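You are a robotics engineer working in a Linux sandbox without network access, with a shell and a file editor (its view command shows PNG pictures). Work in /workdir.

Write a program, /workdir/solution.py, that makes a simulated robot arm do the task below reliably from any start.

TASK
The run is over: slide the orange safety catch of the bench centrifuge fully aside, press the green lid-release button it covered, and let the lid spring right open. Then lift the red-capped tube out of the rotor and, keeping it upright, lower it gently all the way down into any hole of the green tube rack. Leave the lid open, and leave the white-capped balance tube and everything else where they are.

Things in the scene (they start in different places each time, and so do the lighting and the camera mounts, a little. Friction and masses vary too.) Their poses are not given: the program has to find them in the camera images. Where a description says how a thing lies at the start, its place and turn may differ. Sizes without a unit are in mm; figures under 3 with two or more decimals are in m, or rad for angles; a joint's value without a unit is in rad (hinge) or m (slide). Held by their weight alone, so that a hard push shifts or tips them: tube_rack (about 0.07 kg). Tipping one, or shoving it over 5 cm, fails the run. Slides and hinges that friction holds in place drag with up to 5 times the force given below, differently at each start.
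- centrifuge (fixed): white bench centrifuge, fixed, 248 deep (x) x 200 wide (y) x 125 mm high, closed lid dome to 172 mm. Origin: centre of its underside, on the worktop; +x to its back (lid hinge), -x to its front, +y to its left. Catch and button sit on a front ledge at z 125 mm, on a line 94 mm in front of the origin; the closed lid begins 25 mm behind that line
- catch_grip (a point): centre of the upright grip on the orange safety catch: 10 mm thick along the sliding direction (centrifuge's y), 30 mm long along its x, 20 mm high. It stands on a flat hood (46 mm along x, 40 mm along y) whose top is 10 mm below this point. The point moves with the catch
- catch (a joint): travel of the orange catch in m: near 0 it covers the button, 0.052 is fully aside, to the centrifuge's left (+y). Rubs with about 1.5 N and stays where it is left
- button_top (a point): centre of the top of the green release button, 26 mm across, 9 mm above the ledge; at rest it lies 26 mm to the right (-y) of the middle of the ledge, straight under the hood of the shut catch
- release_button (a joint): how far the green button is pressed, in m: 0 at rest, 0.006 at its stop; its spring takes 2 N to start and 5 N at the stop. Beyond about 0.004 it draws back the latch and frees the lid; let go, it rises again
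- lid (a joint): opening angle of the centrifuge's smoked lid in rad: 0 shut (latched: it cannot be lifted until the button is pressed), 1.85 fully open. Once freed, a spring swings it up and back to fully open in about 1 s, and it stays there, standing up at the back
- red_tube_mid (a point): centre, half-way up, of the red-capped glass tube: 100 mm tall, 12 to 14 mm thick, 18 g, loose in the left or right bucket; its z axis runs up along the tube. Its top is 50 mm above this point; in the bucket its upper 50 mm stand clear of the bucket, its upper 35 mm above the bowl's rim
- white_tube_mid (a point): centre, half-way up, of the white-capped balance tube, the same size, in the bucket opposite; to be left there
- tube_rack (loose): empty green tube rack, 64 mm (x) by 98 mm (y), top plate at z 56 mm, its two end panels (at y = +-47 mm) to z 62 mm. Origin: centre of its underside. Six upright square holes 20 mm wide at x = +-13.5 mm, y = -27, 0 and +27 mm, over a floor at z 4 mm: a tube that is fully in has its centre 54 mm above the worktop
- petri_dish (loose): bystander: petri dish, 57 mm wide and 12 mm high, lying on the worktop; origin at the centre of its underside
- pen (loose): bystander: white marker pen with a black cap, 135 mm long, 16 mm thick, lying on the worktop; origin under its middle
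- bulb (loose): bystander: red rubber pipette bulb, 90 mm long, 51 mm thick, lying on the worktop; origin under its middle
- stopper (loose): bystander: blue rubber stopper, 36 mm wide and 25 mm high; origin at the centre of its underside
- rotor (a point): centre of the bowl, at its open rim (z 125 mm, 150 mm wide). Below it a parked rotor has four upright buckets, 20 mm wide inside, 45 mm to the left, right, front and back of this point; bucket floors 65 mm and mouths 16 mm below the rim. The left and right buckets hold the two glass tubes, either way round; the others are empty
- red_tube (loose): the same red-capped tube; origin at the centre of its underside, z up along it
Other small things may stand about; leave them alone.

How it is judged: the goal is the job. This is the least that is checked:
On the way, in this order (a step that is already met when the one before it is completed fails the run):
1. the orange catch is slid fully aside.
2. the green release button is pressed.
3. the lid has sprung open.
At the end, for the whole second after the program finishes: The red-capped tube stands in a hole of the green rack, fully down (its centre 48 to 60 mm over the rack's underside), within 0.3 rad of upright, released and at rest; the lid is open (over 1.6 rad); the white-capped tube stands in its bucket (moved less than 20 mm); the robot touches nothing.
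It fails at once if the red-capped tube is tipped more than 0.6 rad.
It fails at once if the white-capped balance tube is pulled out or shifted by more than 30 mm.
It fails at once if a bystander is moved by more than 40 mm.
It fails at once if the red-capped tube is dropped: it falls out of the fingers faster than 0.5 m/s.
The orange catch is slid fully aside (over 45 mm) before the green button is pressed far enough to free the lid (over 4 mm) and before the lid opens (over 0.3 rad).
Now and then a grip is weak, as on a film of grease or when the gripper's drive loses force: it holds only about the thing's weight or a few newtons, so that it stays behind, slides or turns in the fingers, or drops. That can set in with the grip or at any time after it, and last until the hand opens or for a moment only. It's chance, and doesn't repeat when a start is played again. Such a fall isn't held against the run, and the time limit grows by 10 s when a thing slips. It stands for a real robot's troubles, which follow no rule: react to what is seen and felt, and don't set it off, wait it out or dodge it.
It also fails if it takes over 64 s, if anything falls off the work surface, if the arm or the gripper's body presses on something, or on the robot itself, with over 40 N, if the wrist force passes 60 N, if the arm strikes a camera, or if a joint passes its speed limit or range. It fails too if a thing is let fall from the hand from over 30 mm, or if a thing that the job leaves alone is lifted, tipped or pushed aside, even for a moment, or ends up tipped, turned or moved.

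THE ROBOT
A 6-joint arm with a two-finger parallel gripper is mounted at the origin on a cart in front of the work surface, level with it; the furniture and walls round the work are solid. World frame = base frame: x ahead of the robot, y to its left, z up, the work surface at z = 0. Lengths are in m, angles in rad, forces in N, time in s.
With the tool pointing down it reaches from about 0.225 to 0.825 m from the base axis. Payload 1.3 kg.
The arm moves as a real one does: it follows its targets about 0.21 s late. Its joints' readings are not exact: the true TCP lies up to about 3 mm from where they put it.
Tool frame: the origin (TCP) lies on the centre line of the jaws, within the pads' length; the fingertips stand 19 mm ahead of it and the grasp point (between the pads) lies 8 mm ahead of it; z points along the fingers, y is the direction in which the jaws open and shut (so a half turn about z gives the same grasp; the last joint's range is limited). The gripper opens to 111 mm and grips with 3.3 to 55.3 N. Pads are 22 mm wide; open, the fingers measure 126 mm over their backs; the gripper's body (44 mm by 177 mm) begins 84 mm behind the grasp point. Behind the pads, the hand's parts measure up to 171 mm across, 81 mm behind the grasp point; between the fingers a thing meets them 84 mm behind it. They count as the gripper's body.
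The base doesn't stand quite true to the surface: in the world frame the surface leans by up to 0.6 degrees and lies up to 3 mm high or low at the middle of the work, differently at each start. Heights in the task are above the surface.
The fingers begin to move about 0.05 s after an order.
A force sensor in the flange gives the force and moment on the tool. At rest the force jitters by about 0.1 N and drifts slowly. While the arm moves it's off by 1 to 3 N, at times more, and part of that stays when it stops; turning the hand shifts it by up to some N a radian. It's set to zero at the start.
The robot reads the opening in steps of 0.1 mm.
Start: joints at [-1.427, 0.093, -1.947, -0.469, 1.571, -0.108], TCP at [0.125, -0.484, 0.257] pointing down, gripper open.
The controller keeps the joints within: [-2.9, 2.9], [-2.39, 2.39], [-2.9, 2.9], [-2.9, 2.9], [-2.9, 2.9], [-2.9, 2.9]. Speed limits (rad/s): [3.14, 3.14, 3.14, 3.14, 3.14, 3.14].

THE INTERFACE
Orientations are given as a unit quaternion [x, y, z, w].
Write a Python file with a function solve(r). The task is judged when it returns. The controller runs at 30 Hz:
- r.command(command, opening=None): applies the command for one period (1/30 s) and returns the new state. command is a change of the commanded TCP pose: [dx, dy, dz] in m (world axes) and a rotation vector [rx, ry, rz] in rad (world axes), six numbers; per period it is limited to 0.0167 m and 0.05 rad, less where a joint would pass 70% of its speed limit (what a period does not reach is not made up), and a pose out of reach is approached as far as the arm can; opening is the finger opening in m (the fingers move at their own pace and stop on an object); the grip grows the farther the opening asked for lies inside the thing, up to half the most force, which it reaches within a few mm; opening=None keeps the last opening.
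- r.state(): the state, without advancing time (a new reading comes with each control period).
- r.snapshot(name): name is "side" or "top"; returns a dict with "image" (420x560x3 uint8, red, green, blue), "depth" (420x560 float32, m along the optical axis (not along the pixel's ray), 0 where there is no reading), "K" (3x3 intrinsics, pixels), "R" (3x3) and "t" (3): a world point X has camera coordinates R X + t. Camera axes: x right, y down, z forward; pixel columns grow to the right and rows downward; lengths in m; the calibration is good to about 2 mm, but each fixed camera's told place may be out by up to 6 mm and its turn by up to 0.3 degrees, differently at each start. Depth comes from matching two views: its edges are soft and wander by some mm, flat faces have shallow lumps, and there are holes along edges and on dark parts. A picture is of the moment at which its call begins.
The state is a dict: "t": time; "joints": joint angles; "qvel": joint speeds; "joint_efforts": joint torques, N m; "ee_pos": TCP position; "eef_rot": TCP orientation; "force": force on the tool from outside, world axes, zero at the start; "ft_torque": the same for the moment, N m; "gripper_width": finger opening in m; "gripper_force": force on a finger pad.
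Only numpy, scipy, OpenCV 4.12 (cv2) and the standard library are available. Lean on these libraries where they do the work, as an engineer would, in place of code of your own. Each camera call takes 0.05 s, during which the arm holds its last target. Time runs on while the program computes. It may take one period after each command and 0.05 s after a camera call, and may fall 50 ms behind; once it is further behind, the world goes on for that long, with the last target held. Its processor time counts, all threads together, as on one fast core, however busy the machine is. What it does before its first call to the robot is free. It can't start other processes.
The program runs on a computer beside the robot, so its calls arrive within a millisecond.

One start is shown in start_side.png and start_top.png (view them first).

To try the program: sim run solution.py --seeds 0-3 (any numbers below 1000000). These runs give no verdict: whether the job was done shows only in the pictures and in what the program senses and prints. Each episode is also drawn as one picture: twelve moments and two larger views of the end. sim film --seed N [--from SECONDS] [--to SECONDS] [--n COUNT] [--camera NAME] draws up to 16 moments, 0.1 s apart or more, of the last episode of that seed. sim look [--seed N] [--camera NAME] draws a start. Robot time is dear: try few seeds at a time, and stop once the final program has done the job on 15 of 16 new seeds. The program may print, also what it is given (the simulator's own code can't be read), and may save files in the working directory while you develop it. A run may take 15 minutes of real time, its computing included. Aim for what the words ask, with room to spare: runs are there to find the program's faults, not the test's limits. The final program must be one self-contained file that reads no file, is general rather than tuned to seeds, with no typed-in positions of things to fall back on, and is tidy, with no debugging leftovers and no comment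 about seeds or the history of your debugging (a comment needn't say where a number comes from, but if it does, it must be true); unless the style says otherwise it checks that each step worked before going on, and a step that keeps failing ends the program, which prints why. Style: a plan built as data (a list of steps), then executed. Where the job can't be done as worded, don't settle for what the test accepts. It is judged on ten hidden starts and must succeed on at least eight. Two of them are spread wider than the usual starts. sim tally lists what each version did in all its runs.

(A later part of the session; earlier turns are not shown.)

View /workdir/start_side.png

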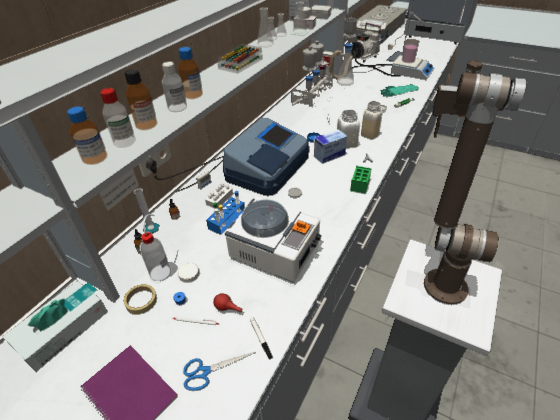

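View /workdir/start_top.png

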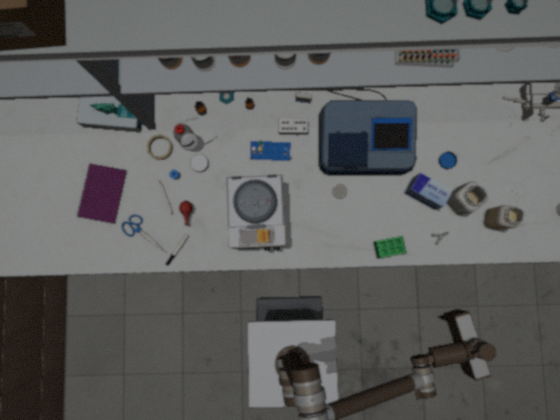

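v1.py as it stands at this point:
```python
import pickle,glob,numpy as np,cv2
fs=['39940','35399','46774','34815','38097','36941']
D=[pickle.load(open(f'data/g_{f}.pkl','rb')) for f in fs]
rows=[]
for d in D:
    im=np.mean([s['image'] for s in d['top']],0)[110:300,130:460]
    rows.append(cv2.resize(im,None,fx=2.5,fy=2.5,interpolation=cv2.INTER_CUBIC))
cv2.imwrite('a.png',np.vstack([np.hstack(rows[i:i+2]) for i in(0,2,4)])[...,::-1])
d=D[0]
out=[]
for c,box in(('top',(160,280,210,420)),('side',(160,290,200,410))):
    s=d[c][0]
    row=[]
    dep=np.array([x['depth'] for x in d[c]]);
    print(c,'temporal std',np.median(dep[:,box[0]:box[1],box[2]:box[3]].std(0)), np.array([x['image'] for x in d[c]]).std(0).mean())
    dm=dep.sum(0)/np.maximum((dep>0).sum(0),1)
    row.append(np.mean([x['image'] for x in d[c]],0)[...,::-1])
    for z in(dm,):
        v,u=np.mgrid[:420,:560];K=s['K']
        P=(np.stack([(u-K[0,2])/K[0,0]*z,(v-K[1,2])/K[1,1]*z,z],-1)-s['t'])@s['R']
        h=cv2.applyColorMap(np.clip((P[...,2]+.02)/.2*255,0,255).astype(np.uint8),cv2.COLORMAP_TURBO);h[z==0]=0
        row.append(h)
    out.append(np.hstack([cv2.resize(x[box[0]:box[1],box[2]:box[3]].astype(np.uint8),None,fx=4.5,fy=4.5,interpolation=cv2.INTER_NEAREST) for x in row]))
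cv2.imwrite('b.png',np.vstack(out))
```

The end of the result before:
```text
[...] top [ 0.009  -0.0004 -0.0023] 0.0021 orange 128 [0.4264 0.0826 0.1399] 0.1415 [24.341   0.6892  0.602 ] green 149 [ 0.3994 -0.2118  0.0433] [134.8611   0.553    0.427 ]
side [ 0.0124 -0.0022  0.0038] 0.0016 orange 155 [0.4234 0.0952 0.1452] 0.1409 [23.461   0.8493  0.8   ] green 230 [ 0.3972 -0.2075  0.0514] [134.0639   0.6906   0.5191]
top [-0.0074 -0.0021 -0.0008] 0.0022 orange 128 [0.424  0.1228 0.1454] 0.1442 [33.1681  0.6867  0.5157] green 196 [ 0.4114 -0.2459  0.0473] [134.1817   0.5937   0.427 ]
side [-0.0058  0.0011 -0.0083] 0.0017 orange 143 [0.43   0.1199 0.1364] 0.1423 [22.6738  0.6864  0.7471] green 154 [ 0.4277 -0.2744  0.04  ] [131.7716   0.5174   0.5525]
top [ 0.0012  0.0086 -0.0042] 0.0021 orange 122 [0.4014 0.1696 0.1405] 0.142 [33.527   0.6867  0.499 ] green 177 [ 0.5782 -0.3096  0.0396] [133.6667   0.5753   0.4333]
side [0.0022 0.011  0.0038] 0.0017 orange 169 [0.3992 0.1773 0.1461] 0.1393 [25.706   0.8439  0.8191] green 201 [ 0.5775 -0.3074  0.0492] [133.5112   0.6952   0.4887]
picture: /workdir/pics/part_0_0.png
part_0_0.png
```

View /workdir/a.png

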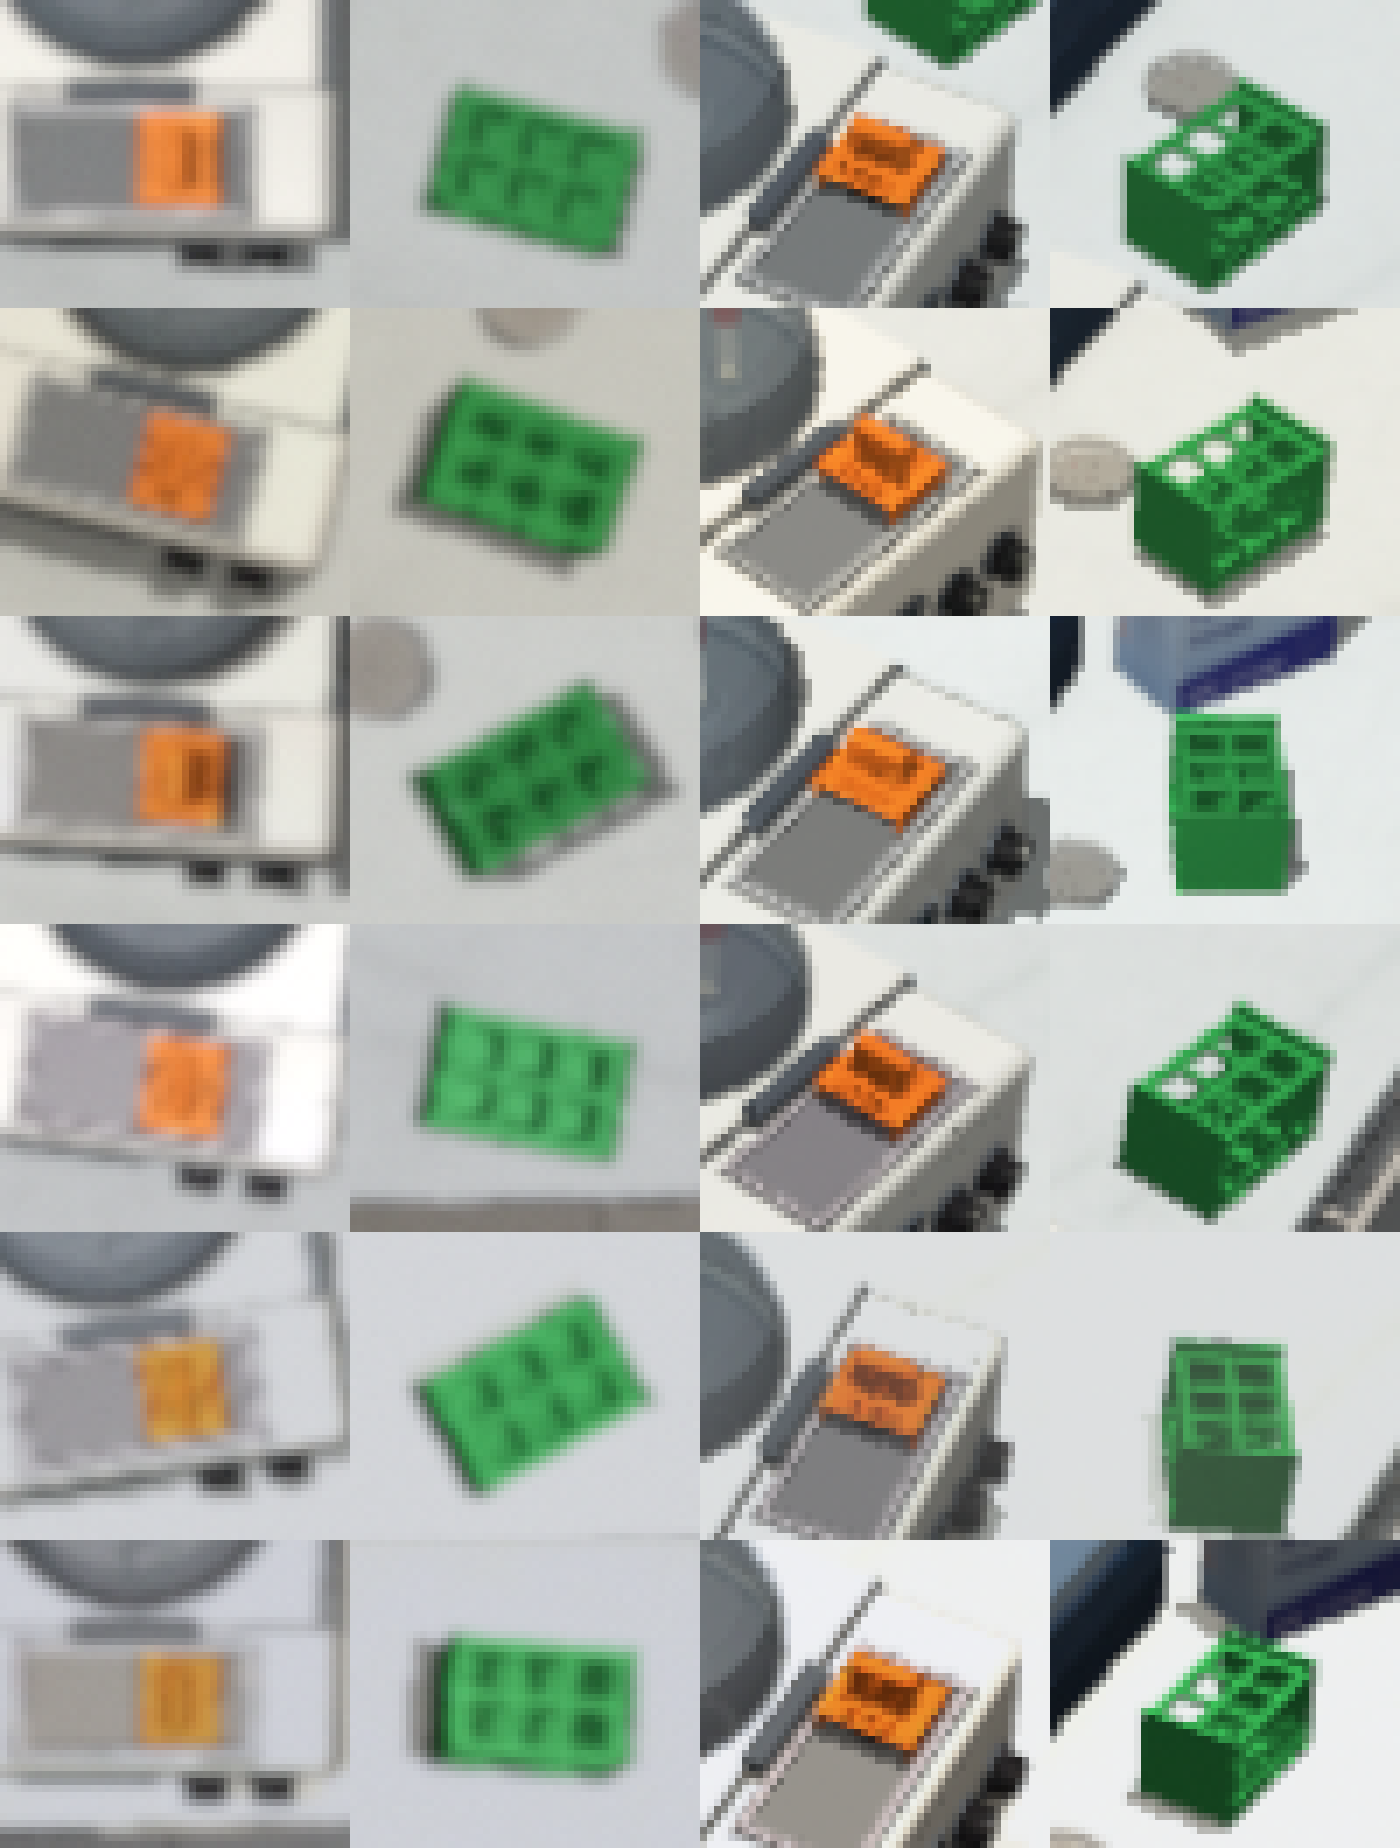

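```bash
cd /workdir; cat > v3.py <<'E'
import pickle,glob,numpy as np,cv2
np.set_printoptions(precision=4,suppress=True,linewidth=160)
class View:
    def __init__(s,shots):
        s.K,s.R,s.t=(np.asarray(shots[0][k],float) for k in 'KRt')
        s.eye=-s.R.T@s.t
        dep=np.array([x['depth'] for x in shots]);z=dep.sum(0)/np.maximum((dep>0).sum(0),1)
        s.im=np.mean([x['image'] for x in shots],0).astype(np.float32)
        v,u=np.mgrid[:420,:560];K=s.K
        P=s.P=(np.stack([(u-K[0,2])/K[0,0]*z,(v-K[1,2])/K[1,1]*z,z],-1)-s.t)@s.R
        W=s.W=(P[...,0]>.25)&(P[...,0]<.8)&(abs(P[...,1])<.6)&(z>0)
        m=W&(abs(P[...,2])<.03)
        for t in(.01,.006,.005):
            A=np.c_[P[m][:,:2],np.ones(m.sum())];co=np.linalg.lstsq(A,P[m][:,2],rcond=None)[0]
            h=P[...,2]-(P[...,:2])@co[:2]-co[2];m=W&(abs(h)<t)
        s.h=h;s.co=co;s.hsv=cv2.cvtColor(s.im/255,cv2.COLOR_RGB2HSV)
    def lift(s,uv,h):
        uv=np.atleast_2d(uv);d=np.c_[uv,np.ones(len(uv))]@np.linalg.inv(s.K).T@s.R
        n=np.r_[-s.co[:2],1];return s.eye+d*((h+s.co[2]-n@s.eye)/(d@n))[:,None]
def big(m):
    n,l,st,_=cv2.connectedComponentsWithStats(m.astype(np.uint8));return l==1+st[1:,4].argmax()
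def px(m): return np.argwhere(m)[:,::-1]
def orange(V):
    hsv=V.hsv;o=big(V.W&(hsv[...,0]>12)&(hsv[...,0]<45)&(hsv[...,1]>.45)&(V.h>.11)&(V.h<.18))
    return V.lift(px(o),.14).mean(0)[:2],o
def cent(V):
    c,o=orange(V)
    n,l=cv2.connectedComponents((V.W&(V.h>.1)&(V.h<.2)).astype(np.uint8));b=l==np.median(l[o])
    pts=V.lift(px(b),.128)[:,:2]
    (cx,cy),(w,hh),a=cv2.minAreaRect((pts*1000).astype(np.float32))
    dome=V.lift(px(big(b&(V.h>.152))),.16).mean(0)[:2]
    d=dome-c;g=np.arctan2(d[1],d[0])-.21
    a=np.radians(a);a=g+(a-g+np.pi/4)%(np.pi/2)-np.pi/4
    R=np.array([[np.cos(a),-np.sin(a)],[np.sin(a),np.cos(a)]]);o=np.array([cx,cy])/1000
    print(o,round(w),round(hh),round(a,3),round(g,3),(c-o)@R,(dome-o)@R)
    return c,a
if __name__=='__main__':
  for f in ['39940','35399','46774','34815','38097','36941']:
    d=pickle.load(open(f'data/g_{f}.pkl','rb'));cent(View(d['top']))
E
python3 v3.py
sed '/^if __name__/,$d' v3.py > ex.py; cat >> ex.py <<'E'
from scipy.spatial.transform import Rotation as Ro
def solve(r):
    LOG=[];S={}
    def look(n,k=6):
        S[n]={c:[r.snapshot(c) for _ in range(k)] for c in('top','side')};S[n]['state']=r.state()
        return View(S[n]['top']),View(S[n]['side'])
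    T,Sd=look('start');c,a=cent(T);c2,_=orange(Sd);c=(c+c2)/2
    st=r.state();A={'p':st['ee_pos'].copy(),'R':Ro.from_quat(st['eef_rot']),'tag':''}
    def step(p,R,o=None):
        s=r.command(np.r_[p-A['p'],(R*A['R'].inv()).as_rotvec()],o);A['p']=p.copy();A['R']=R
        LOG.append((A['tag'],p.copy(),R.as_quat(),s));return s
    def wait(t,o=None):
        for _ in range(int(t*30)): s=step(A['p'],A['R'],o)
        return s
    def move(p,R,T,o=None,w=.4):
        p0,R0=A['p'],A['R'];rv=(R*R0.inv()).as_rotvec();n=int(T*30)
        for i in range(1,n+1):
            u=i/n;u=u**3*(10-15*u+6*u*u);step(p0+(p-p0)*u,Ro.from_rotvec(rv*u)*R0,o)
        s=wait(w);print(round(s['t'],1),'err',(s['ee_pos']-p)*1000,(Ro.from_quat(s['eef_rot'])*R.inv()).as_rotvec(),s['force'],s['joints'])
    def guard(d,v,L,F,tag):
        A['tag']=tag;f0=wait(.1)['force']
        for i in range(int(L/v*30)):
            s=step(A['p']+d*v/30,A['R'])
            if -(s['force']-f0)@d>F:break
        print(tag,s['ee_pos'],loc(s['ee_pos']),s['force']-f0);e=s['ee_pos'].copy()
        step(A['p']-d*v*.2,A['R']);s=wait(.5);print(loc(s['ee_pos']),s['force']-f0);A['tag']='';return e
    Z=Ro.from_rotvec([0,0,a]);O=np.r_[c,0]-Z.apply([-.094,-.026,0]);D=Z*Ro.from_rotvec([np.pi,0,0])
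    W=lambda x,y,z:O+Z.apply([x,y,z]);loc=lambda p:Z.inv().apply(p-O)
    ex,ey,ez=Z.as_matrix().T
    move(W(-.096,-.072,.28),D,2.5,0.);move(W(-.096,-.072,.16),D,1.)
    e=guard(-ez,.012,.04,4,'ledge');O[2]=e[2]-.019-.125
    move(W(-.096,-.072,.19),D,.6);move(W(-.094,-.026,.19),D,.6,.05);move(W(-.094,-.026,.163),D,.6)
    e=guard(ey,.02,.1,14,'slide');O+=ey*(loc(e)[1]-r.state()['gripper_width']/2+.005-.026)
    move(W(-.094,.035,.163),D,.4);move(W(-.094,.035,.19),D,.5);move(W(-.14,.026,.19),D,.6,0.);move(W(-.14,.026,.163),D,.5)
    e=guard(ex,.012,.04,4,'front');O+=ex*(loc(e)[0]+.011+.015+.094)
    move(W(-.13,.026,.163),D,.4);move(W(-.13,.026,.19),D,.5);move(W(-.095,-.026,.19),D,.6);move(W(-.095,-.026,.16),D,.5)
    e=guard(-ez,.012,.02,9,'button')
    move(W(-.1,-.026,.22),D,.6)
    Tl=Z*Ro.from_rotvec([0,-.7,0])*Ro.from_rotvec([np.pi,0,0])
    move(W(-.1,-.1,.22),Tl,1.5,.035)
    T,Sd=look('open');print('O',O,a)
    S['O']=O;S['a']=a
    pickle.dump((S,LOG),open('data/e_%d.pkl'%(abs(T.t[0])*1e6),'wb'))
E
sim run ex.py --seeds 0-1 --film
```

```text
[0.5631 0.1392] 252 199 0.003 -0.007 [-0.0866 -0.0265] [ 0.0322 -0.0024]
[0.553  0.1174] 200 250 -0.269 -0.273 [-0.0878 -0.0245] [0.0315 0.0004]
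[0.5796 0.1612] 197 250 -0.083 -0.114 [-0.0833 -0.0235] [ 0.0347 -0.002 ]
[0.5163 0.0913] 197 247 -0.143 -0.176 [-0.0874 -0.0206] [0.031  0.0006]
[0.5076 0.1549] 250 197 0.12 0.103 [-0.0863 -0.0217] [0.0324 0.0015]
[0.4921 0.193 ] 196 245 -0.02 -0.04 [-0.09   -0.0237] [ 0.0289 -0.0009]
seed 0: ran (32.79 s, 0.16 s of it while the program computed)
  peaks (forces smoothed over 0.04 s; joint_speed as a share of its limit): {'wrist_N': 19.81, 'joint_speed': 0.54}
  printed:
    [0.5631 0.1377] 252 196 0.003 -0.008 [-0.0866 -0.025 ] [ 0.0324 -0.0009]
    3.6 err [ 0.6241 -4.7099 11.1089] [ 0.0009 -0.0309 -0.0015] [-7.9259 -2.5302 -1.2702] [ 0.0258 -0.0117 -1.9641 -0.4125  1.5709  0.0248]
    5.0 err [ 1.5482 -4.3941 12.1637] [ 0.0002 -0.033  -0.0006] [-6.7501 -2.9639 -1.7859] [ 0.0268  0.1728 -2.1846 -0.8196  1.5701  0.0248]
    ledge [0.4717 0.0662 0.1463] [-0.0949 -0.0764  0.1463] [-4.7429 -0.2351  6.7576]
    [-0.0948 -0.0764  0.1463] [-6.3418  0.397   9.6654]
    8.9 err [ 0.1505 -4.8461  9.0535] [-0.0007 -0.0277 -0.0006] [-7.1031 -3.2346 -1.6088] [ 0.0262  0.113  -2.1384 -0.7082  1.5693  0.0242]
    9.9 err [ 0.7469 -4.0048 11.4288] [ 0.0015 -0.0315  0.0003] [-6.3597 -3.3689 -0.4737] [ 0.124   0.1332 -2.1077 -0.7015  1.5684  0.1212]
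    10.9 err [ 1.0418 -4.2387 11.6375] [ 0.0003 -0.0318 -0.0003] [-6.5533 -2.7129 -0.444 ] [ 0.124   0.1842 -2.1491 -0.7941  1.5672  0.1217]
    slide [0.474  0.1834 0.1757] [-0.0922  0.0408  0.1734] [ -7.5839 -14.6145   8.7482]
    [-0.0921  0.0409  0.1733] [ -8.545  -14.4658   9.3269]
    16.7 err [ 0.7356 -2.6452 10.5862] [ 0.0018 -0.029  -0.0009] [-6.8165 -1.7038 -1.5273] [ 0.2394  0.22   -2.1036 -0.7814  1.5656  0.2377]
    17.6 err [ 0.6724 -4.6763 10.7139] [ 0.0001 -0.0306 -0.0011] [-7.4326 -3.3944 -2.773 ] [ 0.2363  0.169  -2.0652 -0.6932  1.5637  0.2347]
    18.6 err [ 1.3579 -4.5277 11.4294] [ 0.0014 -0.0312 -0.0014] [-6.1472 -3.2051 -0.7813] [ 0.24    0.0645 -2.1865 -0.7108  1.5647  0.2388]
    19.5 err [ 0.9158 -4.2439 11.7158] [ 0.0006 -0.0318 -0.0003] [-6.4865 -3.0407 -1.0857] [ 0.2413  0.1178 -2.2318 -0.8098  1.5638  0.2389]
    front [0.4469 0.1587 0.1765] [-0.1194  0.0214  0.1742] [-4.0369 -0.4159  2.0404]
    [-0.1194  0.0232  0.174 ] [-1.8715  0.6997  0.5953]
    22.8 err [ 1.6557 -5.1962 11.2597] [ 0.0048 -0.0302 -0.0045] [-6.2857 -2.2025 -1.026 ] [ 0.2314  0.1412 -2.2047 -0.8057  1.5685  0.2333]
    23.7 err [ 0.6157 -4.4833 10.7387] [ 0.0001 -0.0306 -0.0006] [-6.9194 -3.7018 -1.7985] [ 0.2355  0.0875 -2.1629 -0.7094  1.5638  0.2335]
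    24.7 err [ 0.6383 -3.9428 11.4325] [ 0.001  -0.0315 -0.0006] [-7.1926 -2.1508 -0.8509] [ 0.1134  0.1295 -2.1121 -0.7023  1.5682  0.1114]
    25.6 err [ 1.1876 -4.5512 11.7756] [ 0.0003 -0.0319 -0.001 ] [-6.1075 -3.056  -0.3367] [ 0.1124  0.1868 -2.1575 -0.8053  1.5675  0.1107]
    button [0.473  0.1067 0.1559] [-0.0941 -0.0306  0.1536] [ 0.7818  0.0412 -1.005 ]
    [-0.094  -0.0306  0.1531] [-0.4245  0.2071  1.4005]
    28.9 err [ 0.2872 -5.6467  8.831 ] [ 0.0006 -0.0267 -0.0029] [-7.0168 -2.8013 -1.2568] [ 0.111   0.0725 -2.0747 -0.6031  1.5684  0.1113]
    30.8 err [ 1.5071 -4.1014 13.0853] [-0.0014 -0.0348 -0.0005] [-4.7189 -2.4046 -3.158 ] [-0.0623  0.2644 -2.564  -1.9915  1.6128 -0.0488]
    O [0.567  0.1376 0.0023] 0.002569768920047455
seed 1: ran (32.05 s, 0.22 s of it while the program computed)
  peaks (forces smoothed over 0.04 s; joint_speed as a share of its limit): {'wrist_N': 19.53, 'joint_speed': 0.53}
  printed:
    [0.5529 0.1179] 201 250 -0.272 -0.275 [-0.0876 -0.0254] [ 0.0318 -0.0003]
    3.6 err [ 3.1675 -1.136   7.5322] [-0.0023 -0.0227  0.0039] [1.8955 4.4651 0.1452] [ 0.0309 -0.0523 -2.0102 -0.4097  1.5678  0.299 ]
    5.0 err [ 4.1469 -1.2819  8.5366] [-0.0031 -0.0247  0.0038] [1.9768 3.3708 0.9225] [ 0.0309  0.1409 -2.2348 -0.8296  1.567   0.2992]
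    ledge [0.4523 0.0673 0.147 ] [-0.0923 -0.0719  0.147 ] [-2.7093 -0.018   4.105 ]
    [-0.0922 -0.0719  0.1468] [-7.4502 -0.9978  9.3131]
    8.6 err [ 2.7339 -1.5677  5.596 ] [-0.0038 -0.0196  0.0016] [ 1.45    3.7025 -0.4205] [ 0.0306  0.0763 -2.1863 -0.7112  1.5664  0.3011]
    9.6 err [ 3.2567 -1.1596  7.7171] [-0.0056 -0.0235  0.0056] [1.774  4.1247 0.6541] [ 0.1247  0.1242 -2.1246 -0.7007  1.5624  0.3911]
    10.6 err [ 3.5297 -0.57    8.0196] [-0.0029 -0.0235  0.0052] [1.9705 4.4063 0.9434] [ 0.1247  0.1763 -2.1659 -0.7944  1.5651  0.3916]
    slide [0.4851 0.1742 0.1729] [-0.0894  0.0399  0.17  ] [ -9.3763 -12.4257   5.9463]
    [-0.0893  0.04    0.1699] [-11.0239 -13.6218   7.8561]
    15.8 err [2.6661 5.074  7.3223] [ 0.0038 -0.0207  0.0124] [ 1.2284  4.1392 -0.4072] [ 0.2346  0.2399 -2.0817 -0.7719  1.5698  0.4943]
    16.7 err [ 3.2331 -1.3093  7.0925] [-0.0031 -0.0223  0.0038] [1.3416 4.4596 0.4239] [ 0.2249  0.1889 -2.0458 -0.6849  1.5628  0.4932]
    17.7 err [3.3164 0.365  7.7584] [-0.0002 -0.0224  0.0062] [ 1.9555  5.3036 -0.0152] [ 0.2578  0.0941 -2.1591 -0.7041  1.565   0.5236]
    18.6 err [ 3.5077 -0.9478  8.1073] [-0.0029 -0.0237  0.0044] [1.9442 3.9161 0.806 ] [ 0.2562  0.1464 -2.203  -0.8008  1.5621  0.5238]
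    front [0.4536 0.1622 0.1734] [-0.1165  0.0261  0.1704] [-5.1171 -1.5742  4.3795]
    [-0.1164  0.0262  0.1704] [-8.4262 -1.9196  6.5916]
    22.0 err [ 4.4174 -1.6502  7.2299] [-0.0034 -0.022   0.0003] [ 1.9607  3.761  -0.6131] [ 0.2399  0.173  -2.1717 -0.7945  1.5623  0.5116]
    22.9 err [ 3.139  -1.0049  7.1133] [-0.0028 -0.0223  0.0043] [2.3851 4.4882 0.0684] [ 0.2416  0.1187 -2.1325 -0.7014  1.5627  0.5094]
    23.9 err [ 3.0413 -0.4528  9.2731] [-0.0038 -0.0262  0.0053] [ 1.8792  4.197  -0.1608] [ 0.1113  0.119  -2.1268 -0.7007  1.5642  0.3781]
    24.8 err [ 3.7506 -1.0778  8.1785] [-0.003  -0.0238  0.0041] [2.1925 4.3664 1.0339] [ 0.1094  0.1807 -2.1722 -0.8054  1.5653  0.3774]
    button [0.4672 0.1042 0.153 ] [-0.0913 -0.0261  0.1501] [-1.3436 -0.5094  1.5394]
    [-0.0913 -0.0261  0.1495] [-1.0963 -0.834   2.1546]
    28.1 err [ 2.874  -2.7266  5.1859] [-0.0038 -0.0185  0.0014] [ 2.3643  3.9405 -0.0778] [ 0.1102  0.0655 -2.0881 -0.6008  1.565   0.3809]
    30.0 err [4.0962 0.6352 9.3728] [-0.0042 -0.0258  0.009 ] [-0.5925  5.2339  2.7162] [ 0.0551  0.2317 -2.6092 -1.9712  1.3636  0.2432]
    O [0.5622 0.1048 0.003 ] -0.2721319201964387
seed 0 drawn, picture: /workdir/pics/film_8_0.png
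seed 1 drawn, picture: /workdir/pics/film_8_1.png
2 run
```

View /workdir/pics/film_8_0.png

```bash
cd /workdir; cat > l.py <<'E'
import pickle,numpy as np,sys
from scipy.spatial.transform import Rotation as Ro
np.set_printoptions(precision=2,suppress=True,linewidth=200)
S,L=pickle.load(open('data/e_39940.pkl','rb'))
print(S['start']['state'])
for i,(tag,p,q,s) in enumerate(L):
    if (i<110 and i%4==0) or (110<i<215 and i%2==0) or (tag=='slide' and i%3==0): print(i,tag,p*1000,(s['ee_pos']-p)*1000,s['force'],s['ft_torque'],round(s['gripper_width'],4),round(s['gripper_force'],1))
E
python3 l.py
```

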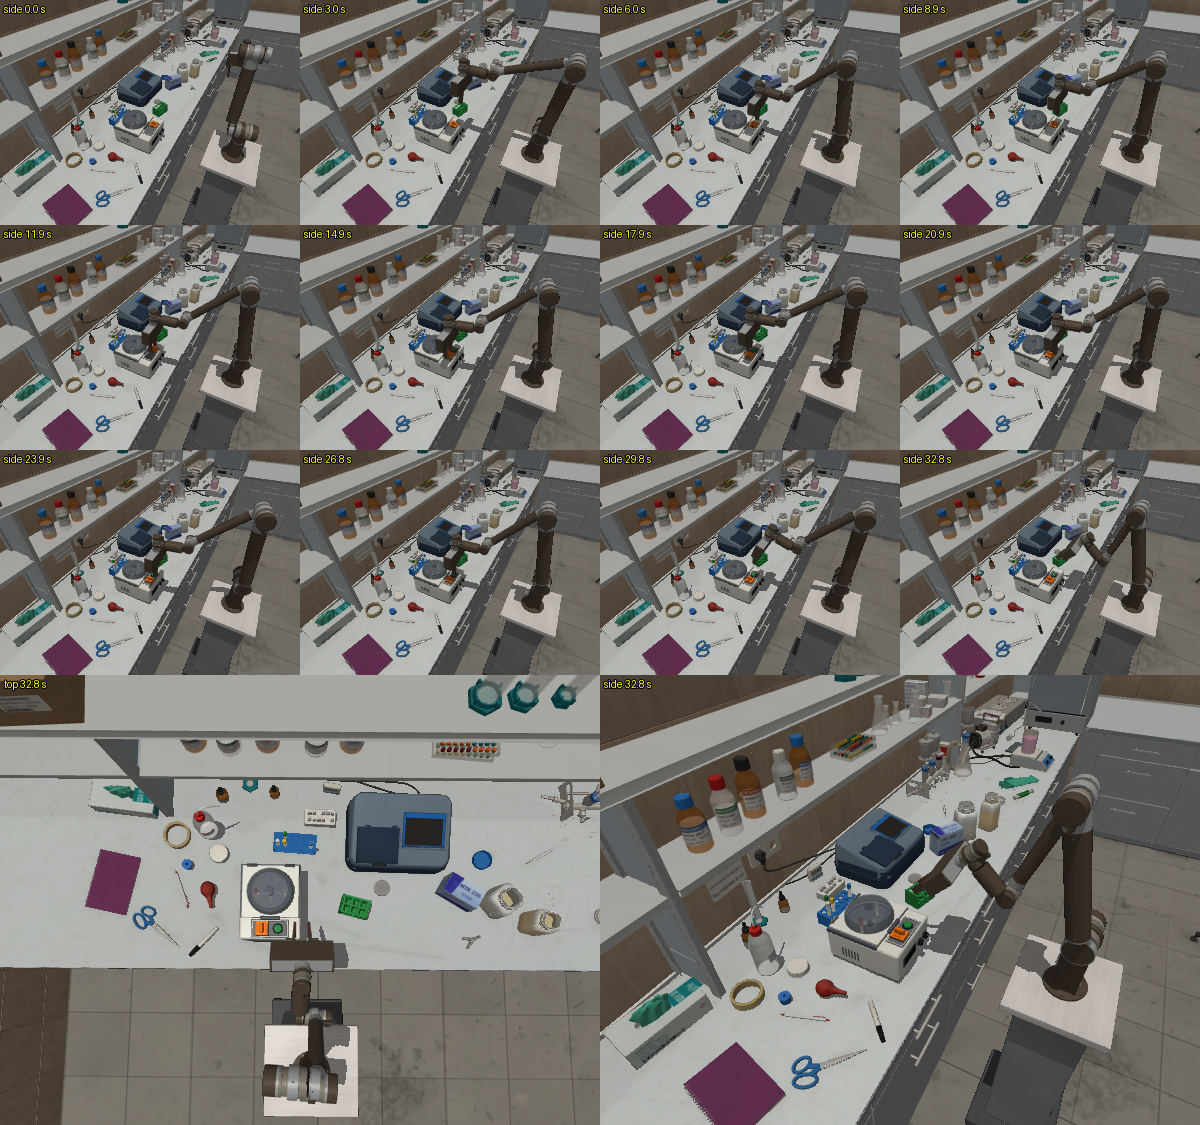

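```text
{'t': 0.6, 'joints': array([-1.43,  0.1 , -1.95, -0.46,  1.57, -0.11]), 'qvel': array([ 0.  , -0.  ,  0.  , -0.01,  0.01, -0.  ]), 'joint_efforts': array([ -0.01, -10.58,   8.09,  -1.83,   0.  ,   0.  ]), 'ee_pos': array([ 0.12, -0.48,  0.25]), 'eef_rot': array([ 0.79, -0.61, -0.01, -0.01]), 'force': array([-0.1 , -0.13, -0.4 ]), 'ft_torque': array([-0.01,  0.  , -0.  ]), 'gripper_force': 0.0, 'gripper_width': 0.11115399999999999}
0  [ 123.65 -479.63  246.22] [ 0.06 -0.38  0.63] [-0.93  0.17 -1.11] [0.02 0.02 0.01] 0.1112 0.0
4  [ 124.57 -478.17  246.31] [-0.87 -1.68  0.28] [-0.13  0.38 -1.29] [0.03 0.01 0.  ] 0.0989 0.0
8  [ 128.61 -471.77  246.7 ] [-4.86 -7.84  0.14] [-0.18  0.55 -2.33] [0.05 0.01 0.01] 0.0782 0.0
12  [ 137.34 -457.92  247.55] [-12.94 -20.99   6.37] [-0.4  -0.1  -1.81] [-0.    0.02 -0.  ] 0.0571 0.0
16  [ 151.55 -435.38  248.94] [-18.43 -32.05   7.62] [-1.59  0.11 -1.  ] [-0.    0.04 -0.  ] 0.0359 0.0
20  [ 171.39 -403.9   250.87] [-25.07 -44.49   8.35] [-1.33  0.32 -2.53] [-0.    0.08 -0.  ] 0.0148 0.0
24  [ 196.45 -364.16  253.31] [-31.69 -57.58   8.89] [-0.68 -0.3  -1.46] [-0.02  0.08  0.01] 0.0012 0.0
28  [ 225.86 -317.5   256.17] [-37.64 -68.58   8.75] [-0.84 -0.32  0.35] [ 0.02  0.06 -0.  ] 0.0004 0.0
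32  [ 258.44 -265.83  259.35] [-42.03 -77.29   8.61] [-2.95  0.71 -1.23] [0.  0.1 0. ] 0.0004 0.0
36  [ 292.75 -211.39  262.69] [-44.61 -83.07   8.43] [-2.72 -0.71 -1.38] [0.01 0.11 0.01] 0.0004 0.0
40  [ 327.26 -156.65  266.05] [-45.36 -85.56   8.26] [-2.72 -0.14 -1.78] [0.02 0.15 0.02] 0.0004 0.0
44  [ 360.41 -104.06  269.28] [-44.52 -84.42   7.91] [-5.36 -0.89 -0.58] [-0.03  0.15  0.02] 0.0004 0.0
48  [390.74 -55.95 272.23] [-44.62 -76.79   5.48] [-4.17 -0.61  0.19] [-0.04  0.13  0.01] 0.0004 0.0
52  [416.98 -14.33 274.79] [-40.59 -65.35   6.04] [-5.09 -0.39 -2.56] [-0.05  0.2   0.05] 0.0004 0.0
56  [438.18  19.3  276.85] [-35.51 -55.35   7.18] [-6.4  -2.63 -0.47] [-0.08  0.21  0.03] 0.0004 0.0
60  [453.81  44.1  278.37] [-28.95 -41.89   8.05] [-5.94 -1.74 -2.12] [-0.06  0.21  0.03] 0.0004 0.0
64  [463.86  60.04 279.35] [-21.95 -28.46   8.84] [-6.44 -2.92 -1.51] [-0.07  0.24  0.05] 0.0004 0.0
68  [468.96  68.13 279.85] [-15.14 -16.12   9.51] [-6.4  -2.17 -1.56] [-0.04  0.24  0.06] 0.0004 0.0
72  [470.46  70.52 279.99] [-7.53 -8.47 10.67] [-5.87 -2.1  -1.49] [-0.08  0.22  0.06] 0.0004 0.0
76  [470.53  70.62 280.  ] [-2.53 -5.01 11.  ] [-6.68 -3.12 -0.73] [-0.08  0.23  0.05] 0.0004 0.0
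80  [470.53  70.62 280.  ] [-0.4  -4.52 11.04] [-7.41 -3.49 -1.24] [-0.1   0.27  0.06] 0.0004 0.0
84  [470.53  70.62 280.  ] [ 0.43 -4.66 11.08] [-7.65 -2.49 -1.23] [-0.07  0.29  0.06] 0.0004 0.0
88  [470.53  70.62 279.68] [ 0.75 -4.74 11.46] [-7.64 -2.96 -1.59] [-0.07  0.3   0.06] 0.0004 0.0
92  [470.53  70.62 273.05] [ 1.2  -4.77 18.08] [-7.58 -3.08 -1.44] [-0.1   0.28  0.05] 0.0004 0.0
96  [470.53  70.62 254.81] [ 4.31 -4.76 35.84] [-6.16 -2.57 -0.44] [-0.09  0.23  0.05] 0.0004 0.0
100  [470.53  70.62 227.48] [ 3.66 -4.76 47.78] [-6.69 -2.83 -0.44] [-0.1   0.27  0.06] 0.0004 0.0
104  [470.53  70.62 198.09] [ 4.23 -4.71 54.33] [-6.49 -3.57 -0.61] [-0.09  0.23  0.05] 0.0004 0.0
108  [470.53  70.62 174.62] [ 4.33 -4.69 50.13] [-6.48 -2.98 -1.95] [-0.08  0.25  0.03] 0.0004 0.0
112  [470.53  70.62 162.31] [ 4.02 -4.72 37.42] [-6.09 -3.75 -1.23] [-0.1   0.22  0.04] 0.0004 0.0
114  [470.53  70.62 160.32] [ 3.8  -4.76 29.86] [-6.48 -3.38 -1.4 ] [-0.08  0.26  0.05] 0.0004 0.0
116  [470.53  70.62 160.  ] [ 3.6  -4.75 23.2 ] [-6.52 -2.63 -2.03] [-0.08  0.24  0.04] 0.0004 0.0
118  [470.53  70.62 160.  ] [ 3.42 -4.76 18.69] [-6.46 -3.41 -1.42] [-0.1   0.26  0.04] 0.0004 0.0
120  [470.53  70.62 160.  ] [ 2.95 -4.77 15.81] [-6.32 -2.94 -0.2 ] [-0.06  0.24  0.06] 0.0004 0.0
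122  [470.53  70.62 160.  ] [ 2.49 -4.77 14.12] [-6.58 -3.65 -1.03] [-0.1   0.24  0.05] 0.0004 0.0
124  [470.53  70.62 160.  ] [ 2.1  -4.5  13.16] [-6.43 -2.71 -0.74] [-0.1   0.24  0.04] 0.0004 0.0
126  [470.53  70.62 160.  ] [ 1.79 -4.45 12.55] [-6.15 -3.04 -1.39] [-0.09  0.25  0.06] 0.0004 0.0
128  [470.53  70.62 160.  ] [ 1.55 -4.39 12.16] [-6.75 -2.96 -1.79] [-0.07  0.27  0.03] 0.0004 0.0
130 ledge [470.53  70.62 160.  ] [ 1.37 -4.41 11.9 ] [-6.74 -3.35 -1.08] [-0.09  0.24  0.06] 0.0004 0.0
132 ledge [470.53  70.62 159.6 ] [ 1.24 -4.41 12.12] [-6.89 -3.19 -0.83] [-0.08  0.26  0.05] 0.0004 0.0
134 ledge [470.53  70.62 158.8 ] [ 1.17 -4.41 12.77] [-7.05 -3.39 -0.77] [-0.09  0.26  0.07] 0.0004 0.0
136 ledge [470.53  70.62 158.  ] [ 1.14 -4.41 13.23] [-6.67 -3.21 -0.77] [-0.09  0.25  0.06] 0.0004 0.0
138 ledge [470.53  70.62 157.2 ] [ 1.05 -4.41 13.42] [-6.11 -3.11 -1.48] [-0.09  0.22  0.06] 0.0004 0.0
140 ledge [470.53  70.62 156.4 ] [ 0.99 -4.42 13.51] [-6.59 -2.4  -0.75] [-0.07  0.25  0.04] 0.0004 0.0
142 ledge [470.53  70.62 155.6 ] [ 0.96 -4.41 13.55] [-6.77 -3.4  -0.39] [-0.11  0.22  0.05] 0.0004 0.0
144 ledge [470.53  70.62 154.8 ] [ 0.94 -4.42 13.57] [-6.43 -3.29 -1.  ] [-0.08  0.24  0.05] 0.0004 0.0
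146 ledge [470.53  70.62 154.  ] [ 0.93 -4.42 13.57] [-6.29 -2.94 -1.24] [-0.08  0.22  0.06] 0.0004 0.0
148 ledge [470.53  70.62 153.2 ] [ 0.92 -4.42 13.58] [-6.83 -2.83 -1.15] [-0.08  0.24  0.06] 0.0004 0.0
150 ledge [470.53  70.62 152.4 ] [ 0.92 -4.42 13.58] [-5.97 -3.65 -0.94] [-0.11  0.22  0.03] 0.0004 0.0
152 ledge [470.53  70.62 151.6 ] [ 0.92 -4.42 13.58] [-6.44 -2.94 -0.54] [-0.09  0.25  0.05] 0.0004 0.0
154 ledge [470.53  70.62 150.8 ] [ 0.92 -4.42 13.59] [-5.89 -2.76 -1.  ] [-0.07  0.24  0.05] 0.0004 0.0
156 ledge [470.53  70.62 150.  ] [ 0.92 -4.42 13.59] [-6.26 -2.91 -0.82] [-0.08  0.24  0.04] 0.0004 0.0
158 ledge [470.53  70.62 149.2 ] [ 0.92 -4.42 13.59] [-6.28 -3.14 -0.41] [-0.09  0.23  0.03] 0.0004 0.0
160 ledge [470.53  70.62 148.4 ] [ 0.92 -4.42 13.59] [-6.41 -2.77 -0.81] [-0.07  0.23  0.05] 0.0004 0.0
162 ledge [470.53  70.62 147.6 ] [ 0.92 -4.42 13.59] [-6.54 -2.3  -1.16] [-0.06  0.24  0.05] 0.0004 0.0
164 ledge [470.53  70.62 146.8 ] [ 0.92 -4.42 13.59] [-6.29 -2.5  -0.83] [-0.07  0.24  0.03] 0.0004 0.0
166 ledge [470.53  70.62 146.  ] [ 0.92 -4.42 13.59] [-6.54 -2.74 -1.49] [-0.09  0.24  0.05] 0.0004 0.0
168 ledge [470.53  70.62 145.2 ] [ 0.92 -4.42 13.59] [-6.64 -2.62 -1.21] [-0.06  0.22  0.05] 0.0004 0.0
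170 ledge [470.53  70.62 144.4 ] [ 0.92 -4.42 13.59] [-5.57 -2.45 -1.16] [-0.06  0.21  0.05] 0.0004 0.0
172 ledge [470.53  70.62 143.6 ] [ 0.92 -4.42 13.6 ] [-6.47 -2.61 -0.88] [-0.08  0.23  0.05] 0.0004 0.0
174 ledge [470.53  70.62 142.8 ] [ 0.92 -4.42 13.59] [-7.08 -3.07 -0.49] [-0.07  0.26  0.06] 0.0004 0.0
176 ledge [470.53  70.62 142.  ] [ 0.92 -4.42 13.59] [-6.74 -2.7  -0.81] [-0.07  0.23  0.04] 0.0004 0.0
178 ledge [470.53  70.62 141.2 ] [ 0.92 -4.42 13.59] [-6.56 -2.73 -0.4 ] [-0.06  0.25  0.05] 0.0004 0.0
180 ledge [470.53  70.62 140.4 ] [ 0.92 -4.42 13.59] [-6.39 -2.08 -0.97] [-0.06  0.24  0.05] 0.0004 0.0
182 ledge [470.53  70.62 139.6 ] [ 0.92 -4.42 13.59] [-6.96 -2.63 -0.97] [-0.06  0.25  0.05] 0.0004 0.0
184 ledge [470.53  70.62 138.8 ] [ 0.92 -4.42 13.59] [-7.04 -2.45 -1.45] [-0.07  0.26  0.05] 0.0004 0.0
186 ledge [470.53  70.62 138.  ] [ 0.92 -4.42 13.59] [-7.17 -2.06 -0.46] [-0.05  0.26  0.06] 0.0004 0.0
188 ledge [470.53  70.62 137.2 ] [ 0.92 -4.42 13.59] [-7.01 -2.38 -0.48] [-0.07  0.27  0.07] 0.0004 0.0
190 ledge [470.53  70.62 136.4 ] [ 0.92 -4.42 13.59] [-6.87 -2.88 -0.89] [-0.09  0.26  0.06] 0.0004 0.0
192 ledge [470.53  70.62 135.6 ] [ 0.92 -4.42 13.59] [-7.28 -2.26 -0.79] [-0.06  0.26  0.05] 0.0004 0.0
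194 ledge [470.53  70.62 134.8 ] [ 0.92 -4.42 13.59] [-6.85 -2.16 -0.64] [-0.06  0.25  0.05] 0.0004 0.0
196 ledge [470.53  70.62 134.  ] [ 0.92 -4.42 13.59] [-5.75 -2.17 -1.41] [-0.07  0.23  0.04] 0.0004 0.0
198 ledge [470.53  70.62 133.2 ] [ 0.92 -4.42 13.59] [-5.9  -3.13 -1.29] [-0.08  0.23  0.04] 0.0004 0.0
200 ledge [470.53  70.62 132.4 ] [ 1.02 -4.41 14.01] [-6.95 -3.29  0.05] [-0.1   0.42  0.06] 0.0004 0.3
202 ledge [470.53  70.62 134.4 ] [ 1.18 -4.4  11.86] [-13.45  -3.82   9.04] [-0.16  1.76  0.06] 0.0004 5.3
204 ledge [470.53  70.62 134.4 ] [ 1.17 -4.39 11.85] [-13.76  -3.35   9.61] [-0.16  1.84  0.03] 0.0004 5.8
206 ledge [470.53  70.62 134.4 ] [ 1.17 -4.39 11.86] [-13.27  -3.33   9.35] [-0.14  1.79  0.05] 0.0004 5.4
208 ledge [470.53  70.62 134.4 ] [ 1.17 -4.39 11.86] [-12.93  -3.17   9.08] [-0.14  1.76  0.04] 0.0004 5.3
210 ledge [470.53  70.62 134.4 ] [ 1.17 -4.39 11.86] [-13.13  -3.22   8.83] [-0.13  1.75  0.04] 0.0004 5.1
212 ledge [470.53  70.62 134.4 ] [ 1.17 -4.39 11.86] [-12.88  -2.97   8.63] [-0.13  1.74  0.07] 0.0004 5.0
214 ledge [470.53  70.62 134.4 ] [ 1.17 -4.39 11.86] [-12.71  -3.11   8.66] [-0.11  1.73  0.05] 0.0004 5.0
309 slide [472.41 116.62 165.31] [ 1.   -4.25 11.53] [-6.44 -2.59 -0.73] [-0.06  0.24  0.04] 0.0501 0.0
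312 slide [472.41 117.96 165.31] [ 0.95 -5.59 11.43] [-6.92 -2.7  -0.84] [-0.07  0.24  0.06] 0.0501 0.0
315 slide [472.4  119.96 165.31] [ 0.96 -7.58 11.29] [-6.73 -2.57 -1.23] [-0.09  0.25  0.05] 0.0501 0.0
318 slide [472.4  121.96 165.31] [ 0.89 -9.47 10.94] [-7.13 -3.03 -1.35] [-0.1   0.26  0.06] 0.0501 0.0
321 slide [472.39 123.96 165.31] [  0.49 -10.01  10.51] [-6.41 -3.33 -1.46] [-0.09  0.24  0.06] 0.0501 0.0
324 slide [472.39 125.96 165.31] [-0.06 -9.85 10.04] [-6.4  -3.   -1.76] [-0.1   0.24  0.05] 0.0501 0.0
327 slide [472.38 127.96 165.31] [-0.65 -9.53  9.55] [-6.92 -3.14 -0.76] [-0.08  0.24  0.04] 0.0501 0.0
330 slide [472.38 129.96 165.31] [-0.96 -9.17  9.28] [-5.93 -3.42 -1.21] [-0.11  0.21  0.04] 0.0501 0.0
333 slide [472.37 131.96 165.31] [ 0.   -8.77 10.29] [-6.27 -3.26 -1.58] [-0.1   0.22  0.06] 0.0501 0.0
336 slide [472.37 133.96 165.31] [ 0.6  -8.56 10.88] [-5.71 -3.35 -1.16] [-0.1   0.22  0.04] 0.0501 0.0
339 slide [472.36 135.96 165.31] [ 0.74 -8.47 11.05] [-6.36 -4.12 -2.18] [-0.11  0.24  0.03] 0.0501 0.0
342 slide [472.36 137.96 165.31] [ 0.83 -8.42 11.15] [-6.17 -3.31 -0.83] [-0.09  0.23  0.05] 0.0501 0.0
345 slide [472.35 139.96 165.31] [ 0.89 -8.39 11.21] [-6.75 -3.36 -1.25] [-0.11  0.24  0.04] 0.0501 0.0
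348 slide [472.34 141.96 165.31] [ 1.12 -9.75 11.22] [-7.3  -2.53 -1.17] [-0.08  0.29  0.03] 0.0501 0.2
351 slide [472.34 143.96 165.31] [  1.44 -11.6   11.18] [-8.07 -3.7  -1.48] [-0.34  0.36  0.04] 0.0501 0.6
354 slide [472.33 145.96 165.31] [  2.43 -13.91  11.23] [-5.3  -4.21 -1.41] [-0.27  0.17  0.03] 0.0501 0.0
357 slide [472.33 147.96 165.31] [  2.23 -13.56  11.21] [-5.92 -5.12 -1.13] [-0.52  0.16  0.02] 0.0501 1.0
360 slide [472.32 149.96 165.31] [  2.   -11.89  11.32] [-5.19 -5.26 -1.47] [-0.46  0.04  0.04] 0.0501 1.0
363 slide [472.32 151.96 165.31] [  1.85 -10.61  11.45] [-4.12 -4.25 -2.18] [-0.46 -0.09  0.07] 0.0501 1.0
366 slide [472.31 153.96 165.31] [ 1.65 -9.61 11.58] [-4.91 -5.82 -1.86] [-0.48 -0.1   0.07] 0.0501 1.0
369 slide [472.31 155.96 165.31] [ 1.5  -8.98 11.65] [-3.81 -5.69 -1.28] [-0.47 -0.14  0.06] 0.0501 0.9
372 slide [472.3  157.96 165.31] [ 1.4  -8.63 11.7 ] [-4.4  -4.77 -1.55] [-0.46 -0.13  0.07] 0.0501 0.9
375 slide [472.3  159.96 165.31] [ 1.34 -8.46 11.72] [-4.45 -5.66 -1.29] [-0.49 -0.13  0.06] 0.0501 0.9
378 slide [472.29 161.96 165.31] [ 1.33 -8.41 11.73] [-4.93 -5.88 -1.47] [-0.5  -0.14  0.08] 0.0501 0.9
381 slide [472.29 163.96 165.31] [ 1.35 -8.43 11.74] [-5.38 -4.98 -0.93] [-0.47 -0.16  0.09] 0.0501 0.9
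384 slide [472.28 165.96 165.31] [ 1.21 -8.37 11.69] [-5.45 -4.58 -0.19] [-0.47 -0.08  0.07] 0.0501 0.9
387 slide [472.28 167.96 165.31] [ 1.11 -8.35 11.61] [-4.88 -5.28 -0.05] [-0.5  -0.06  0.06] 0.0501 0.9
390 slide [472.27 169.96 165.31] [ 0.97 -8.33 11.48] [-5.15 -5.74 -0.2 ] [-0.53 -0.02  0.05] 0.0501 0.9
393 slide [472.27 171.96 165.31] [ 0.89 -8.32 11.37] [-5.73 -5.18  0.41] [-0.51  0.02  0.04] 0.0501 0.9
396 slide [472.26 173.96 165.31] [ 0.84 -8.31 11.3 ] [-6.1  -4.86  0.81] [-0.48  0.06  0.05] 0.0501 0.9
399 slide [472.26 175.96 165.31] [ 0.83 -8.3  11.25] [-5.91 -4.74  0.35] [-0.49  0.06  0.04] 0.0501 0.9
402 slide [472.25 177.96 165.31] [ 0.85 -8.29 11.26] [-6.09 -4.87  0.62] [-0.51  0.08  0.05] 0.0501 0.9
405 slide [472.25 179.96 165.31] [ 0.87 -8.28 11.27] [-5.8  -5.18  0.5 ] [-0.5   0.08  0.03] 0.0501 0.9
408 slide [472.24 181.96 165.31] [ 0.89 -8.27 11.28] [-6.07 -5.09  0.41] [-0.5   0.08  0.03] 0.0501 0.9
411 slide [472.24 183.96 165.31] [ 0.91 -8.25 11.29] [-5.4  -5.72  0.48] [-0.53  0.06  0.04] 0.0501 0.9
414 slide [472.23 185.96 165.31] [ 0.93 -8.3  11.3 ] [-5.76 -5.28  1.05] [-0.52  0.07  0.04] 0.0501 0.9
417 slide [472.23 187.96 165.31] [ 0.95 -8.36 11.3 ] [-5.56 -5.83  0.22] [-0.53  0.06  0.05] 0.0501 0.9
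420 slide [472.22 189.96 165.31] [ 0.96 -8.4  11.31] [-5.98 -5.1  -0.08] [-0.52  0.07  0.05] 0.0501 0.9
423 slide [472.22 191.96 165.31] [ 1.07 -9.46 11.22] [-5.96 -6.29  1.34] [-0.78  0.18  0.02] 0.0501 1.6
426 slide [472.21 193.96 165.31] [  1.32 -11.26  11.1 ] [-7.56 -9.03  1.97] [-1.29  0.41 -0.01] 0.0501 2.7
429 slide [472.21 195.96 165.31] [  1.47 -13.09  10.96] [ -9.4  -10.42   3.68] [-1.71  0.73 -0.04] 0.0501 3.7
432 slide [472.2  197.96 165.31] [  1.58 -14.94  10.82] [-10.65 -12.23   5.16] [-2.08  1.03 -0.09] 0.0501 4.6
435 slide [472.2  199.96 165.31] [  1.68 -16.79  10.67] [-12.33 -14.38   6.72] [-2.44  1.3  -0.13] 0.0501 5.4
438 slide [472.19 201.96 165.31] [  1.79 -18.64  10.52] [-13.28 -16.04   7.63] [-2.84  1.55 -0.18] 0.0501 6.3
441 slide [472.2  199.29 165.31] [  1.89 -15.82  10.38] [-14.9  -17.74   8.75] [-3.19  1.85 -0.24] 0.0502 7.1
444 slide [472.2  199.29 165.31] [  1.93 -15.78  10.33] [-15.56 -18.03   8.96] [-3.27  1.97 -0.27] 0.0502 7.3
447 slide [472.2  199.29 165.31] [  1.92 -15.78  10.33] [-15.22 -18.12   8.75] [-3.27  1.92 -0.26] 0.0502 7.3
450 slide [472.2  199.29 165.31] [  1.91 -15.77  10.33] [-14.33 -17.48   9.14] [-3.28  1.9  -0.26] 0.0502 7.4
453 slide [472.2  199.29 165.31] [  1.9  -15.77  10.33] [-14.74 -17.94   8.73] [-3.3   1.92 -0.26] 0.0502 7.4
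456 slide [472.2  199.29 165.31] [  1.9  -15.77  10.33] [-15.15 -17.07   8.73] [-3.29  1.92 -0.24] 0.0502 7.4
```

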